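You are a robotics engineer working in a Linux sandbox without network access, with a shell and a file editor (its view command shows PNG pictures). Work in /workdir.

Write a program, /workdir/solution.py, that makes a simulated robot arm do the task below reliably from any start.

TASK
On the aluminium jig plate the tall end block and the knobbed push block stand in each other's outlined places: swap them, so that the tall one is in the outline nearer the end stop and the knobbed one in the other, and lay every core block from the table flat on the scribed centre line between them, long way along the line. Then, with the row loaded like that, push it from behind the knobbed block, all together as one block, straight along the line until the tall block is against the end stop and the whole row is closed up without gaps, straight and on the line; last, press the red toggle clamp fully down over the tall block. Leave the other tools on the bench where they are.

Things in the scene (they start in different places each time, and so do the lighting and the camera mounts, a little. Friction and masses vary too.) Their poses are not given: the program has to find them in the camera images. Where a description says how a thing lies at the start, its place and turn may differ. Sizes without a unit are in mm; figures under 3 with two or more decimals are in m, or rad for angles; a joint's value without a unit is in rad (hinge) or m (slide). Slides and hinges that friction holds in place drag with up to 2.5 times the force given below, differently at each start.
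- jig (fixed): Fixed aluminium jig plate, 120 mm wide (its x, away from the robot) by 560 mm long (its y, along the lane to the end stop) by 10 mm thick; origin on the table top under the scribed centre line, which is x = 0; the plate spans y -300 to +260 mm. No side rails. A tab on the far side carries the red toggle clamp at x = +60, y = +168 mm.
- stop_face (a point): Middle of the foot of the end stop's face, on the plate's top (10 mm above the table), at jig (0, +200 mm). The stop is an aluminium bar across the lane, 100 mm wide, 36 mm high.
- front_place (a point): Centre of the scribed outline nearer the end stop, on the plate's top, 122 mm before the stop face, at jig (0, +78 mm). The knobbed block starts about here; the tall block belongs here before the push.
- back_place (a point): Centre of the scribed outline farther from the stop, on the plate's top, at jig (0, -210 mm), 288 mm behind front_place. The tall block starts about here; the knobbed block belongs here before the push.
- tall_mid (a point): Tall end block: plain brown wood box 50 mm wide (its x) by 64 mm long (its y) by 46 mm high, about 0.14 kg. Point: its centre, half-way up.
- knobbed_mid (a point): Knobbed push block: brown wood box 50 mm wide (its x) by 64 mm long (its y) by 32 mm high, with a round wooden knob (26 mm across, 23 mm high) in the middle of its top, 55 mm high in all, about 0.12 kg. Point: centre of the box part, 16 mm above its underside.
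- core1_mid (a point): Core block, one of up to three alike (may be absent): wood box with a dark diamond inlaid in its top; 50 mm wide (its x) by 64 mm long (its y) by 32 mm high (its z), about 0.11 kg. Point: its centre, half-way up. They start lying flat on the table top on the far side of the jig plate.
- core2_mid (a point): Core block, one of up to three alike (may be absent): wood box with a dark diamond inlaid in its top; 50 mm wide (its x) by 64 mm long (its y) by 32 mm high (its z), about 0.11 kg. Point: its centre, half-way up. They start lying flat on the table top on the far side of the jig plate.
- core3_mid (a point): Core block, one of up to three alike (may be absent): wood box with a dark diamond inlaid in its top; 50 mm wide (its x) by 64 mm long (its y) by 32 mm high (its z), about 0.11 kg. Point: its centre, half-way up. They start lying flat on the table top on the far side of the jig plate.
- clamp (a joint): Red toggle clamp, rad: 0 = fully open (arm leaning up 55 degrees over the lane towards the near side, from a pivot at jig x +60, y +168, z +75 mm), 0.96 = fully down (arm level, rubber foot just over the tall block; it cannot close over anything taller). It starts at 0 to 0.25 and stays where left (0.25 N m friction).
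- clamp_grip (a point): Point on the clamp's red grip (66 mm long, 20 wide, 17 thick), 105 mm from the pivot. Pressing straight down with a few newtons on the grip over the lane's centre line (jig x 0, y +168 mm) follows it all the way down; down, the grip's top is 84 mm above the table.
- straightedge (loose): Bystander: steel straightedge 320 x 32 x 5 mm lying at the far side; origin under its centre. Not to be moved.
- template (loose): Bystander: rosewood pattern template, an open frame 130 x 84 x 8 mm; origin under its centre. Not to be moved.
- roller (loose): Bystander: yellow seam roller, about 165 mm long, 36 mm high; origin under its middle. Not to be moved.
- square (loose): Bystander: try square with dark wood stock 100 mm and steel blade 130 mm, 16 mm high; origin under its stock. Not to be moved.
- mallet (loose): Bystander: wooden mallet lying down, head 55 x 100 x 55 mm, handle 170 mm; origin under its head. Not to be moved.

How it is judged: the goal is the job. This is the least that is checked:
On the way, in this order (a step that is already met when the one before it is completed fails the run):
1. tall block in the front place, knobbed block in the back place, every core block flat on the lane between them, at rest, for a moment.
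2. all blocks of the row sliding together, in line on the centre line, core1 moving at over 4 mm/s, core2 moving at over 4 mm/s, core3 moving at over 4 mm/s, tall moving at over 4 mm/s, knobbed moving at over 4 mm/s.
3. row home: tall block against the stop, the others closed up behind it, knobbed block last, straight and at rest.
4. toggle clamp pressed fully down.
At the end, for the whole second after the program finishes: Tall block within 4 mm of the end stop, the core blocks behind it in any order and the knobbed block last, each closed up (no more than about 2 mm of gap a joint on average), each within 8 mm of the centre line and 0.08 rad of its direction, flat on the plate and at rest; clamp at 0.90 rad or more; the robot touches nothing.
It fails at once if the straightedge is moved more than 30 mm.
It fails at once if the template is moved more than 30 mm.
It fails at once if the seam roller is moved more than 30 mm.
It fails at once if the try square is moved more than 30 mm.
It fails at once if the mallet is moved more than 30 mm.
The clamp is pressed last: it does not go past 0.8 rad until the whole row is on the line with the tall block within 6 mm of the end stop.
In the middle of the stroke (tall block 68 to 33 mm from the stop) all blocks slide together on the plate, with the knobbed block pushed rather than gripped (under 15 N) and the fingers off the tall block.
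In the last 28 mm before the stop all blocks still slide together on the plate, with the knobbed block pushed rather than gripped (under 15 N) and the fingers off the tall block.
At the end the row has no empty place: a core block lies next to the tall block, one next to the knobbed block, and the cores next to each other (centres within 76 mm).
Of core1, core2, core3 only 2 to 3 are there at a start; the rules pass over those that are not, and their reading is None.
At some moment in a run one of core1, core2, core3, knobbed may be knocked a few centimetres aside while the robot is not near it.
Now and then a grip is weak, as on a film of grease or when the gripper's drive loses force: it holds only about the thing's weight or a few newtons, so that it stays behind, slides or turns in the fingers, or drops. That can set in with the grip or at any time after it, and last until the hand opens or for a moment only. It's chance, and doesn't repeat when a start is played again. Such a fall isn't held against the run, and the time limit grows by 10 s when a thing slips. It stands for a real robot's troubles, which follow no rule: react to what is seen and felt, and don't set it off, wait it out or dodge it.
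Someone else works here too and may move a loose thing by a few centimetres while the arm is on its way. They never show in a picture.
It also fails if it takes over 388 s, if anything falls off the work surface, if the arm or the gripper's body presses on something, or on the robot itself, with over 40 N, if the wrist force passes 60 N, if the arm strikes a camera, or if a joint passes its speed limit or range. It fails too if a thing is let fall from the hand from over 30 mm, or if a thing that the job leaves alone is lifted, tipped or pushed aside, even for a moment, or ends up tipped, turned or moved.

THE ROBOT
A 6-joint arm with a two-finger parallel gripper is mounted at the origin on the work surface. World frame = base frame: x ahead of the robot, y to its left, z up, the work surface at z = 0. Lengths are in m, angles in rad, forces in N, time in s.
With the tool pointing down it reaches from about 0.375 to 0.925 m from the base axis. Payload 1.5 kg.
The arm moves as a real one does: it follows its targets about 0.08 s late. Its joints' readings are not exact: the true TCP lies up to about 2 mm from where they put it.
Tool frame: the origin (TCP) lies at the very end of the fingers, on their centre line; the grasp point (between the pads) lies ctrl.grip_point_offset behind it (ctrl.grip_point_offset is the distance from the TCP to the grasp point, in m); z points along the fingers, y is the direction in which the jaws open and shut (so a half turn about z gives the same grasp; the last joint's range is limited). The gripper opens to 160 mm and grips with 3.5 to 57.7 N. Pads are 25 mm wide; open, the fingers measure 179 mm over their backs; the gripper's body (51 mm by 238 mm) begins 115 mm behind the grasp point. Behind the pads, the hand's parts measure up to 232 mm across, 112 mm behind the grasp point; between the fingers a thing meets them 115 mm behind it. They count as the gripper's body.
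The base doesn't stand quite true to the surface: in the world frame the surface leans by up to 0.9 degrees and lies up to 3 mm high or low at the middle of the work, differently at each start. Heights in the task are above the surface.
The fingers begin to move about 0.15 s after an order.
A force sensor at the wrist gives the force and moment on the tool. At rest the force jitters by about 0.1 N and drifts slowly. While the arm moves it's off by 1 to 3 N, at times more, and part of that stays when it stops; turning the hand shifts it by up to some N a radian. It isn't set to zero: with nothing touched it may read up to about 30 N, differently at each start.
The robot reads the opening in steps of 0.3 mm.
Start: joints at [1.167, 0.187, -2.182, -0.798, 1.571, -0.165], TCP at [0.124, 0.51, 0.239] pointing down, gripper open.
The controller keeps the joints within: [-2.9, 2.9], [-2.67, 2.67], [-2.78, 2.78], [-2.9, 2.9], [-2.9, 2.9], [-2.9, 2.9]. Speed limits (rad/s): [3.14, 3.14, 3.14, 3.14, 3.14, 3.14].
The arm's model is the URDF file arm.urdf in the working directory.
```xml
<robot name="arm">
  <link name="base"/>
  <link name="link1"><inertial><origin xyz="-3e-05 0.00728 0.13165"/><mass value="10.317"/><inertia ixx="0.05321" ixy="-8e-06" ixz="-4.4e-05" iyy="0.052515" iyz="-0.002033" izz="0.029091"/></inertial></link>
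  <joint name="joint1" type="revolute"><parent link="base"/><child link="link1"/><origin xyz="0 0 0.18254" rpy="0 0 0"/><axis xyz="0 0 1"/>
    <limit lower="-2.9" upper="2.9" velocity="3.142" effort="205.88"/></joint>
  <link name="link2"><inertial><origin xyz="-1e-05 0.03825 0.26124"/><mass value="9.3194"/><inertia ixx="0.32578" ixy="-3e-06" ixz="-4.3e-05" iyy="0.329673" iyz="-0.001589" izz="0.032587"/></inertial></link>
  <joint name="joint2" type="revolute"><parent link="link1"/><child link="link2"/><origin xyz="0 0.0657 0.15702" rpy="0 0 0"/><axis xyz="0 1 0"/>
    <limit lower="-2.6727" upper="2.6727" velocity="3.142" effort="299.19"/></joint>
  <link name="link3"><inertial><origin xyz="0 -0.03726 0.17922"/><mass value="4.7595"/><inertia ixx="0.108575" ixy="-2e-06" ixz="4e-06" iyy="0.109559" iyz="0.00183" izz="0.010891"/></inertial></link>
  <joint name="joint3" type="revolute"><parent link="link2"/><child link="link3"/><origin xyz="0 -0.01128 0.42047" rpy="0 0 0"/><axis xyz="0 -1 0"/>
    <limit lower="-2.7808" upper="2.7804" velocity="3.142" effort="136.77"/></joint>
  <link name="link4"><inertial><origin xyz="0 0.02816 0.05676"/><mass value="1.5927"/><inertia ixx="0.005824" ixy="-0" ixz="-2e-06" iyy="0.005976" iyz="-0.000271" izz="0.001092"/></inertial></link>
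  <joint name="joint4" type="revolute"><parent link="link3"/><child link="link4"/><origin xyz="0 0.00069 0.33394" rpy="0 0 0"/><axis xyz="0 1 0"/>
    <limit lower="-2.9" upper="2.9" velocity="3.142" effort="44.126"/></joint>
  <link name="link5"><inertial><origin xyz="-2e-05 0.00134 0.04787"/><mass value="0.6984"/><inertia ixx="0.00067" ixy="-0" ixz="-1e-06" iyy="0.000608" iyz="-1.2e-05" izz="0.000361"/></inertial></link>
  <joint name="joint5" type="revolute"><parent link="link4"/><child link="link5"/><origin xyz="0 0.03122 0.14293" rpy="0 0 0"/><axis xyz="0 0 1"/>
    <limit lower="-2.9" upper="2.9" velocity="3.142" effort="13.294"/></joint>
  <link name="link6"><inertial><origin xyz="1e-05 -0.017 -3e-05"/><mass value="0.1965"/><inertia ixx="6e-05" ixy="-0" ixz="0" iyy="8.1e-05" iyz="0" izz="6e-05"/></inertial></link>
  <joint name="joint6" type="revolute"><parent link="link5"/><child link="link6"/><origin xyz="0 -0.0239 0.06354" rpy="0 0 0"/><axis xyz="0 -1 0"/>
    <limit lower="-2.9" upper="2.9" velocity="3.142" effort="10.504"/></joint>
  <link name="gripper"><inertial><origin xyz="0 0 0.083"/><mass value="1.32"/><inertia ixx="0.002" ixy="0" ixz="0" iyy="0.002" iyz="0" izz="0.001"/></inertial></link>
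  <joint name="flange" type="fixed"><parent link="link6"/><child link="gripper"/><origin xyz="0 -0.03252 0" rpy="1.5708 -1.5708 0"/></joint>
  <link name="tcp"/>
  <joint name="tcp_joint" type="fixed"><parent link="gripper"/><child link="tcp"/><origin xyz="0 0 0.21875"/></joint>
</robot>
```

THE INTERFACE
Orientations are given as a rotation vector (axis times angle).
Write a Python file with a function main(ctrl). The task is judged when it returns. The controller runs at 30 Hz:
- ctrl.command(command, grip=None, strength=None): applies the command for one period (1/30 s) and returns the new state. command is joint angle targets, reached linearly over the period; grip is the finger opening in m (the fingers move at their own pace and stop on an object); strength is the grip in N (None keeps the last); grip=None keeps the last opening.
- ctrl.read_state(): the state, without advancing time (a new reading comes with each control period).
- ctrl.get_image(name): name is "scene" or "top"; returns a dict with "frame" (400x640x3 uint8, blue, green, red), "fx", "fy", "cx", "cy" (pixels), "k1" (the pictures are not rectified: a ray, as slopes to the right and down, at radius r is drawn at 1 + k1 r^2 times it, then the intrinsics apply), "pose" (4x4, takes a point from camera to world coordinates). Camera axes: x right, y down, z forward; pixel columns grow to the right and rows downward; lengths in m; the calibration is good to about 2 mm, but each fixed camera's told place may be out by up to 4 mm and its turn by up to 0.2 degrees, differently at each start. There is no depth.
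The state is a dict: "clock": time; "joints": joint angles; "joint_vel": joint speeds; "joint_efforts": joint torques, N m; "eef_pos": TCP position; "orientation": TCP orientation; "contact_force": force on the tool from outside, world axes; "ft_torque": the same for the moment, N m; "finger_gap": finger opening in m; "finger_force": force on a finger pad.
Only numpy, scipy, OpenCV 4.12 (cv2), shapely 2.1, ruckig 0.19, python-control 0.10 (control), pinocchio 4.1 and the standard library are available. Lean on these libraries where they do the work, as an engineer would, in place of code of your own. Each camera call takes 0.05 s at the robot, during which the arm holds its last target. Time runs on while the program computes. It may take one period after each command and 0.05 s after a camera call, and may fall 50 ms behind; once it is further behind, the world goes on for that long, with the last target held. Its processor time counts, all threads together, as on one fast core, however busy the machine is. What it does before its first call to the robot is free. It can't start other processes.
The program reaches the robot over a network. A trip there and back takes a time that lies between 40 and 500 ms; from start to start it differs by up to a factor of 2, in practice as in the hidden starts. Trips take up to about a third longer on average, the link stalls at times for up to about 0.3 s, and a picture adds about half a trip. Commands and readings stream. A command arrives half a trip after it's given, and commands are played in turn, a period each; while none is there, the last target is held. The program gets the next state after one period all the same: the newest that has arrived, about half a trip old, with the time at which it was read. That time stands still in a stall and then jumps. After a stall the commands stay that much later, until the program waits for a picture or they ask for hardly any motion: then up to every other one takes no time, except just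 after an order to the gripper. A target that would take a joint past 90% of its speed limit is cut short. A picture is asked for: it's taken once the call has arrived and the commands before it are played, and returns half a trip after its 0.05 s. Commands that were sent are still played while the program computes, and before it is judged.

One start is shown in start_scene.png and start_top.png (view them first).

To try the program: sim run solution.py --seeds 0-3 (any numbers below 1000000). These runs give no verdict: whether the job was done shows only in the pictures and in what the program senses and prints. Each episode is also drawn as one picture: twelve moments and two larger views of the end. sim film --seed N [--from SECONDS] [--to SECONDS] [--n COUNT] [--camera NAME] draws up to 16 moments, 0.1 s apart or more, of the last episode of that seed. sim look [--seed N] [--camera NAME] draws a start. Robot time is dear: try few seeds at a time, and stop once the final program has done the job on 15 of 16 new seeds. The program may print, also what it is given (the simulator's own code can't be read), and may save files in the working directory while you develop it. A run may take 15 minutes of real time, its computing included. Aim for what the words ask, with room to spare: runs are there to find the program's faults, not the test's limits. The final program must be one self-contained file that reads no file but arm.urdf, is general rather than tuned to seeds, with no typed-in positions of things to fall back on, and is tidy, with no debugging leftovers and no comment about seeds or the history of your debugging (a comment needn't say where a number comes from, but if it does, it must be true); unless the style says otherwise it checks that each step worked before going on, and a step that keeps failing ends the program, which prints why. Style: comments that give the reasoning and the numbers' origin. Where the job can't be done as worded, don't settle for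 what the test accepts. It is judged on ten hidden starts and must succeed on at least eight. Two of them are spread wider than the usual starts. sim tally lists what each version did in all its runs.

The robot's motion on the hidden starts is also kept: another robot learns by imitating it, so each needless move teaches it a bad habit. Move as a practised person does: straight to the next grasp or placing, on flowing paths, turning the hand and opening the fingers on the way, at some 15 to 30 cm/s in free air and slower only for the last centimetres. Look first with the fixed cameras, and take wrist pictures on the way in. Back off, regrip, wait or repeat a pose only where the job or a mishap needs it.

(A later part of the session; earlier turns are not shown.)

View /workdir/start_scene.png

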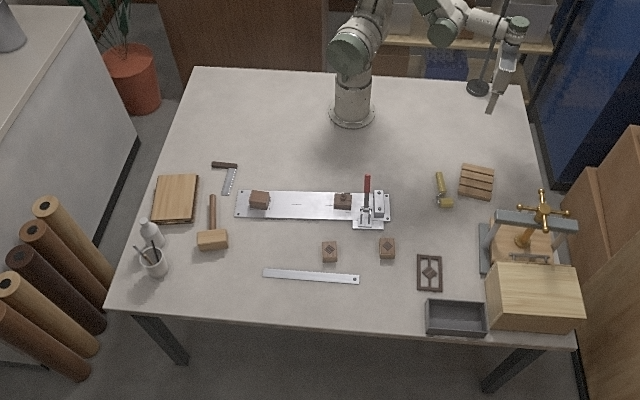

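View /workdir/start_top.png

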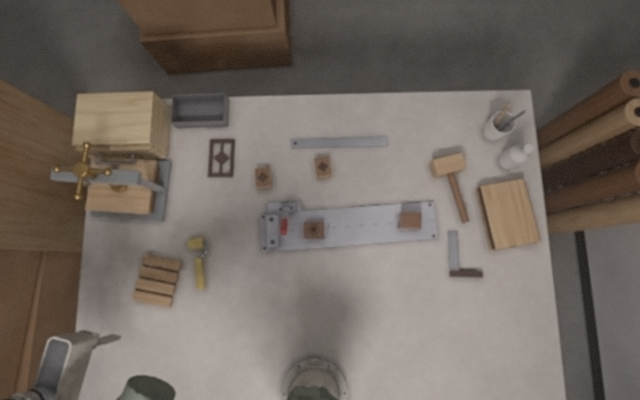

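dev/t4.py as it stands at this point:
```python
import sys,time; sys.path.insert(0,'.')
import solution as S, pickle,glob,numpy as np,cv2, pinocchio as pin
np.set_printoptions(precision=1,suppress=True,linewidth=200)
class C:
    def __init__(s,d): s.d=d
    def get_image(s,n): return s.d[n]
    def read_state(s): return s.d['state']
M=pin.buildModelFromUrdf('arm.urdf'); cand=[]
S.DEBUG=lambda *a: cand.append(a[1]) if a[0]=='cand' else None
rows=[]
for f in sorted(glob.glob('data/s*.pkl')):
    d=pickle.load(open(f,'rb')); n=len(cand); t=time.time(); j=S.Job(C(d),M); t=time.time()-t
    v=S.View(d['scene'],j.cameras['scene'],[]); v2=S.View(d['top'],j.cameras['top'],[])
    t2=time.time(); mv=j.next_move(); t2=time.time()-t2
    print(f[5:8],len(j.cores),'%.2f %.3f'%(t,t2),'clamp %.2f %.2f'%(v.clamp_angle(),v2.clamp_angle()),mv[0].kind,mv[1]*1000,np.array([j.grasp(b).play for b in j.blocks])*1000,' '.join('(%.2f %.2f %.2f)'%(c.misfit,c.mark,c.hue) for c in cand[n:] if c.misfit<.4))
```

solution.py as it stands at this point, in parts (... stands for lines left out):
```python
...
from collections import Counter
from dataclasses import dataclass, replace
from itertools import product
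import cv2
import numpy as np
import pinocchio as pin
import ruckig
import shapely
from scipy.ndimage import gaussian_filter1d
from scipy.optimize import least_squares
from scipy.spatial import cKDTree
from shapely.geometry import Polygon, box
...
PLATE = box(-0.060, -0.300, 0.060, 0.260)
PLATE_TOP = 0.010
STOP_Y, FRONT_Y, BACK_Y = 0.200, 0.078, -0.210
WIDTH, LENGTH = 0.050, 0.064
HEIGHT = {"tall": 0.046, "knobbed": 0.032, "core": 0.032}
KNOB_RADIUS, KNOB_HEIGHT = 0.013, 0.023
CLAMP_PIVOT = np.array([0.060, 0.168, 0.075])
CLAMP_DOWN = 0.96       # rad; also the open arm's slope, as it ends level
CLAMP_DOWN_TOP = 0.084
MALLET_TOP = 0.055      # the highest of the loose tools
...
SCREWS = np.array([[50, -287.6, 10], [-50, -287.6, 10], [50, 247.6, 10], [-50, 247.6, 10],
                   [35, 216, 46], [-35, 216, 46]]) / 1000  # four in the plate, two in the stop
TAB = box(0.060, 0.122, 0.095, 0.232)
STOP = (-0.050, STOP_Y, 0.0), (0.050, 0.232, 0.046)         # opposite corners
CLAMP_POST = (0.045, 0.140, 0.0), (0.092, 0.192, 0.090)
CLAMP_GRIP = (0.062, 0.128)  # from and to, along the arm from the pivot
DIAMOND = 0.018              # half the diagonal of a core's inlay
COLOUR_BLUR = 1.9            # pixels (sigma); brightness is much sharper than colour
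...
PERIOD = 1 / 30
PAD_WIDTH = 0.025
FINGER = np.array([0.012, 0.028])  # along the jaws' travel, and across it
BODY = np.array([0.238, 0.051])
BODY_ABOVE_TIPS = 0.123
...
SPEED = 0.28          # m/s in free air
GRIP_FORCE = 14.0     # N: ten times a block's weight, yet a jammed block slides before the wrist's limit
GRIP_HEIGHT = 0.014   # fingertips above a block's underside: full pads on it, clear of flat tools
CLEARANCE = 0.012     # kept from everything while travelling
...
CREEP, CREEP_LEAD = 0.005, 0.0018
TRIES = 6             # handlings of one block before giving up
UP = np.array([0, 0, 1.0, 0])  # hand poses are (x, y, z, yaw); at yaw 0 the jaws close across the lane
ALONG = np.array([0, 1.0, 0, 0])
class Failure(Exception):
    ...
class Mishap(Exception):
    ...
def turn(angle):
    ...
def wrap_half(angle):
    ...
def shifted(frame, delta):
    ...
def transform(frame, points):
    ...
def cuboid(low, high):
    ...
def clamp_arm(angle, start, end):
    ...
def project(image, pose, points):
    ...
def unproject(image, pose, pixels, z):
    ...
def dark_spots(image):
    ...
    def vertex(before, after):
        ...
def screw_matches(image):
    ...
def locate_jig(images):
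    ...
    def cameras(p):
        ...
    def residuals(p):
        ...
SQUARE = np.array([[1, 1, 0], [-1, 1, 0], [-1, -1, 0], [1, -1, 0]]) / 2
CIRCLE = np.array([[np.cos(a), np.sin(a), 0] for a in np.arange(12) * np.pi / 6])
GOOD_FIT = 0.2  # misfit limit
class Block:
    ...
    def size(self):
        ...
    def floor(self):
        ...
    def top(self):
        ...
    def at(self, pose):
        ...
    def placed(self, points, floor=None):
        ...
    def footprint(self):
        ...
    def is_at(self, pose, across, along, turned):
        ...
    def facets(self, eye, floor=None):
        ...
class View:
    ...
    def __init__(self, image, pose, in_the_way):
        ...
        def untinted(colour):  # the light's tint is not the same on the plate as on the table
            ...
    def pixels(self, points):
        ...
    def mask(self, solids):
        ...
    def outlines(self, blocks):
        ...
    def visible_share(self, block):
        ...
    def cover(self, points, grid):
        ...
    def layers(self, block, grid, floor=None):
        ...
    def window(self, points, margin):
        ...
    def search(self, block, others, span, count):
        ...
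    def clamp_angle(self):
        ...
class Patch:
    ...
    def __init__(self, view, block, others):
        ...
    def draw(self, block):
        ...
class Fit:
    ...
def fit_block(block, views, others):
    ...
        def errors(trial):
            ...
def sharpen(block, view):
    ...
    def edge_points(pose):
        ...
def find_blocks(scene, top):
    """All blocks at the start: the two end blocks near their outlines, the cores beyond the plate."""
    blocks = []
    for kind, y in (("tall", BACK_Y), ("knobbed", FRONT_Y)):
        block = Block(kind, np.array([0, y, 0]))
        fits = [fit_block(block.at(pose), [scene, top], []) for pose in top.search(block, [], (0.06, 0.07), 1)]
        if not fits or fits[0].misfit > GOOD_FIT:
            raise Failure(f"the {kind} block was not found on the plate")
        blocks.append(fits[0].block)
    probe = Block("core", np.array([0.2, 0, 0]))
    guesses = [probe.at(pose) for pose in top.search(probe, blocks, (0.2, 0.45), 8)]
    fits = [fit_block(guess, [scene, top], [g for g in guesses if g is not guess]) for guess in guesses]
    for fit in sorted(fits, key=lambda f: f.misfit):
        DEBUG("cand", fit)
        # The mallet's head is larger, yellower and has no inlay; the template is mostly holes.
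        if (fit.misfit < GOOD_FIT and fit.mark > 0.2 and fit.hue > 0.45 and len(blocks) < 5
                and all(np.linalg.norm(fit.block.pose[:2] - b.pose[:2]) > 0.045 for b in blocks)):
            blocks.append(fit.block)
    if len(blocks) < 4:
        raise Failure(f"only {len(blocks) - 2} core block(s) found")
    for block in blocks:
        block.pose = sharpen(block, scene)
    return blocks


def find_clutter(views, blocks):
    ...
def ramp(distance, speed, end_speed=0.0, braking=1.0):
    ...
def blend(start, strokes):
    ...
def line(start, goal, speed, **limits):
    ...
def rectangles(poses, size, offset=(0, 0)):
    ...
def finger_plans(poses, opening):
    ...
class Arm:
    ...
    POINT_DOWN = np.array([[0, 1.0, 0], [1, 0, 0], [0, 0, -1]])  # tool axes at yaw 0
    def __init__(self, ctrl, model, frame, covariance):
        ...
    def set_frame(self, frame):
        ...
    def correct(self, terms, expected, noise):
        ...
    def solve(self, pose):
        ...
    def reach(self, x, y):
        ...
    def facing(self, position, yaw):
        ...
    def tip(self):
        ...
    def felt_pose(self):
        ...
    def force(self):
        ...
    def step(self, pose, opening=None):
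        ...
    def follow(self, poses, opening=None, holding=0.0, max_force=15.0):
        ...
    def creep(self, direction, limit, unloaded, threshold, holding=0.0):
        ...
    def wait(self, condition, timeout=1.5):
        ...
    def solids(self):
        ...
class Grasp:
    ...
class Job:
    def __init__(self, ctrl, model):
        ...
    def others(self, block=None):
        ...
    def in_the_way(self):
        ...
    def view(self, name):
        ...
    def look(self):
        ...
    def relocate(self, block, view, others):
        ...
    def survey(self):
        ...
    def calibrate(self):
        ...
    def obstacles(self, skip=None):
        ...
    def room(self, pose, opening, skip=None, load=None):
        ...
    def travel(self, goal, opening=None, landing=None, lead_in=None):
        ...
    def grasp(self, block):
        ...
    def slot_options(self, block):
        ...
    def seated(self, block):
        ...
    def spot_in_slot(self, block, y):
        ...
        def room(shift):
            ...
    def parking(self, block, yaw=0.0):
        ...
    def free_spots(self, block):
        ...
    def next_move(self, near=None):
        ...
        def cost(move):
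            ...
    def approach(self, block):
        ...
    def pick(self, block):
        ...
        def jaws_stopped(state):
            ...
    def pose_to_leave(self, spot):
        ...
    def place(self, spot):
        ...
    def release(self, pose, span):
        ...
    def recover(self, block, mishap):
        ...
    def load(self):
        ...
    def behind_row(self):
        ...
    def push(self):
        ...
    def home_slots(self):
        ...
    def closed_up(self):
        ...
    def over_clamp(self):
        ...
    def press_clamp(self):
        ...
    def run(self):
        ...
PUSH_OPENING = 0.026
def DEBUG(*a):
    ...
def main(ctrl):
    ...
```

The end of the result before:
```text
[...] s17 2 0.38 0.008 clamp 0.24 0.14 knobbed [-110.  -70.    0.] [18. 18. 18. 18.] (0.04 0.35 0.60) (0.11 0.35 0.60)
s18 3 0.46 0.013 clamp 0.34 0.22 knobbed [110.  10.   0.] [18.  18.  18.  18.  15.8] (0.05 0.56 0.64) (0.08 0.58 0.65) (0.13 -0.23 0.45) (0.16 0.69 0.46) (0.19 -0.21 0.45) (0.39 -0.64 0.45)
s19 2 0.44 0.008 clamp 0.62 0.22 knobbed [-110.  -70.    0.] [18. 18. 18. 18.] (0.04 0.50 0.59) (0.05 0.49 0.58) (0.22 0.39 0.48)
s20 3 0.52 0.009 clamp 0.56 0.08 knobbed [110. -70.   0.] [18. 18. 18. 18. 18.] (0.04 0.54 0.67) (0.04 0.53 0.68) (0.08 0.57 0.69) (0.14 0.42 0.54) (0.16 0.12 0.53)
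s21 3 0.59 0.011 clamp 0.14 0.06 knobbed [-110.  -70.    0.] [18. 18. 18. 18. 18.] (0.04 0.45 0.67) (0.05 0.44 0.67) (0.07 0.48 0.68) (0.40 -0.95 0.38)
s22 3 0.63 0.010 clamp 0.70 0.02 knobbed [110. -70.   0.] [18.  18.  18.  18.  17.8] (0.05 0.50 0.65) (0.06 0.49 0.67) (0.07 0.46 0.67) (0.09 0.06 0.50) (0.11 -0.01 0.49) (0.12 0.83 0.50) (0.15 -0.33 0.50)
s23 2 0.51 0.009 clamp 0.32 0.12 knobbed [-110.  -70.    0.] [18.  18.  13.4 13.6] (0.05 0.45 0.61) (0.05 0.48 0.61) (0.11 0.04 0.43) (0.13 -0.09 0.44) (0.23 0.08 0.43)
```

```bash
cd /workdir; python - <<'E'
s=open('solution.py').read()
a=s.index('    blocks = []\n    for kind, y in'); b=s.index('    if len(blocks) < 4:')
s=s[:a]+'''    blocks, hues = [], []
    for kind, y in (("tall", BACK_Y), ("knobbed", FRONT_Y)):
        block = Block(kind, np.array([0, y, 0]))
        fits = [fit_block(block.at(pose), [scene, top], []) for pose in top.search(block, [], (0.06, 0.07), 1)]
        if not fits or fits[0].misfit > GOOD_FIT:
            raise Failure(f"the {kind} block was not found on the plate")
        blocks.append(fits[0].block)
        hues.append(fits[0].hue)
    probe = Block("core", np.array([0.2, 0, 0]))
    guesses = [probe.at(pose) for pose in top.search(probe, blocks, (0.2, 0.45), 8)]
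    fits = [fit_block(guess, [scene, top], [g for g in guesses if g.footprint().distance(guess.footprint()) > 0.005])
            for guess in guesses]
    for fit in sorted(fits, key=lambda f: f.misfit):
        DEBUG("cand", replace(fit, hue=fit.hue - np.mean(hues)))
        # The mallet's head is larger, yellower and has no inlay; the template is mostly holes.
        if (fit.misfit < 0.15 and fit.mark > 0.2 and abs(fit.hue - np.mean(hues)) < 0.08 and len(blocks) < 5
                and all(np.linalg.norm(fit.block.pose[:2] - b.pose[:2]) > 0.045 for b in blocks)):
            blocks.append(fit.block)
'''+s[b:]
open('solution.py','w').write(s)
E
OMP_NUM_THREADS=1 python dev/t4.py | cut -c1-6,85-
```

```text
s00 2  0.47 0.03) (0.05 0.49 0.03) (0.19 0.33 -0.05) (0.20 0.33 -0.05) (0.21 0.33 -0.05) (0.21 0.34 -0.05)
s01 2 0.06 0.53 -0.05) (0.06 0.54 -0.05) (0.17 -0.35 -0.21) (0.27 0.18 -0.21) (0.31 -1.05 -0.21)
s02 2 47 -0.01) (0.05 0.46 0.00) (0.19 0.40 -0.12) (0.19 0.40 -0.12) (0.20 0.40 -0.12)
s03 3 0.04 0.38 0.03) (0.04 0.35 0.03) (0.04 0.35 0.03) (0.08 0.36 0.03) (0.21 0.40 -0.10) (0.23 0.25 -0.09) (0.23 0.23 -0.10) (0.26 0.24 -0.09)
s04 3 4 0.50 -0.04) (0.05 0.46 -0.05) (0.06 0.46 -0.04) (0.19 0.33 -0.18) (0.20 0.32 -0.18) (0.20 0.33 -0.18) (0.25 0.23 -0.18) (0.26 0.25 -0.18)
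s05 2  0.39 -0.01) (0.06 0.37 -0.02) (0.18 0.27 -0.15) (0.20 0.20 -0.15) (0.22 0.33 -0.15) (0.26 0.01 -0.14) (0.26 0.23 -0.13)
s06 2 0.05 0.58 0.01) (0.05 0.58 0.01) (0.06 0.57 0.00) (0.19 0.32 -0.08) (0.19 0.31 -0.08) (0.26 0.30 -0.08)
s07 2  0.33 0.01) (0.05 0.30 -0.00) (0.17 0.37 -0.11) (0.17 0.37 -0.11) (0.18 0.36 -0.11)
s08 2 38 0.03) (0.05 0.38 0.03) (0.05 0.40 0.01) (0.19 0.33 -0.05)
s09 3  (0.05 0.38 0.05) (0.05 0.33 0.05) (0.06 0.36 0.05) (0.19 0.37 -0.02) (0.32 0.37 -0.17) (0.36 -0.19 -0.17)
s10 3 4 0.59 0.04) (0.05 0.58 0.04) (0.06 0.56 0.01) (0.06 0.56 0.01) (0.18 0.39 -0.12) (0.20 0.41 -0.12) (0.27 0.25 -0.12)
s11 2  0.55 0.02) (0.05 0.57 0.01) (0.18 -0.14 -0.07) (0.19 0.40 -0.07) (0.19 0.40 -0.07) (0.20 -0.17 -0.07) (0.31 0.40 -0.06)
s12 3 4 0.50 -0.01) (0.04 0.48 -0.01) (0.05 0.50 0.01) (0.21 0.39 -0.10) (0.23 0.35 -0.09) (0.26 0.25 -0.08)
s13 2 38 -0.03) (0.04 0.38 -0.03) (0.05 0.37 -0.02) (0.20 0.36 -0.17)
s14 2 57 0.00) (0.05 0.50 0.00) (0.20 0.35 -0.11) (0.21 0.37 -0.11) (0.21 0.36 -0.11) (0.26 0.22 -0.11)
s15 2  0.40 0.01) (0.05 0.40 0.01) (0.06 0.44 0.02) (0.18 0.36 -0.15) (0.19 0.35 -0.15) (0.20 0.36 -0.15) (0.20 0.37 -0.15)
s16 2 4 0.37 0.01) (0.05 0.38 0.02) (0.19 0.25 -0.11) (0.21 0.38 -0.12) (0.21 0.37 -0.12) (0.22 0.20 -0.10) (0.27 0.47 -0.12)
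s17 2  0.35 -0.01) (0.06 0.34 -0.02) (0.06 0.34 -0.02)
s18 2 56 0.05) (0.08 0.58 0.05) (0.20 0.36 -0.14) (0.20 0.36 -0.14) (0.20 0.37 -0.14) (0.25 0.29 -0.13) (0.26 0.19 -0.14)
s19 2  0.50 -0.02) (0.05 0.49 -0.03) (0.22 0.39 -0.14)
s20 3 4 0.54 0.01) (0.04 0.53 0.01) (0.04 0.49 0.02) (0.04 0.49 0.02) (0.20 0.42 -0.13) (0.22 0.37 -0.13)
s21 3 0.04 0.45 0.05) (0.05 0.44 0.05) (0.07 0.48 0.06) (0.38 0.43 -0.24)
s22 3  (0.05 0.50 -0.00) (0.06 0.49 0.02) (0.07 0.46 0.02) (0.16 0.33 -0.16) (0.16 0.33 -0.16) (0.17 0.33 -0.16) (0.17 0.33 -0.16)
s23 2 0.05 0.45 0.04) (0.05 0.48 0.04) (0.16 0.33 -0.14) (0.17 0.33 -0.14) (0.19 0.32 -0.14)
```

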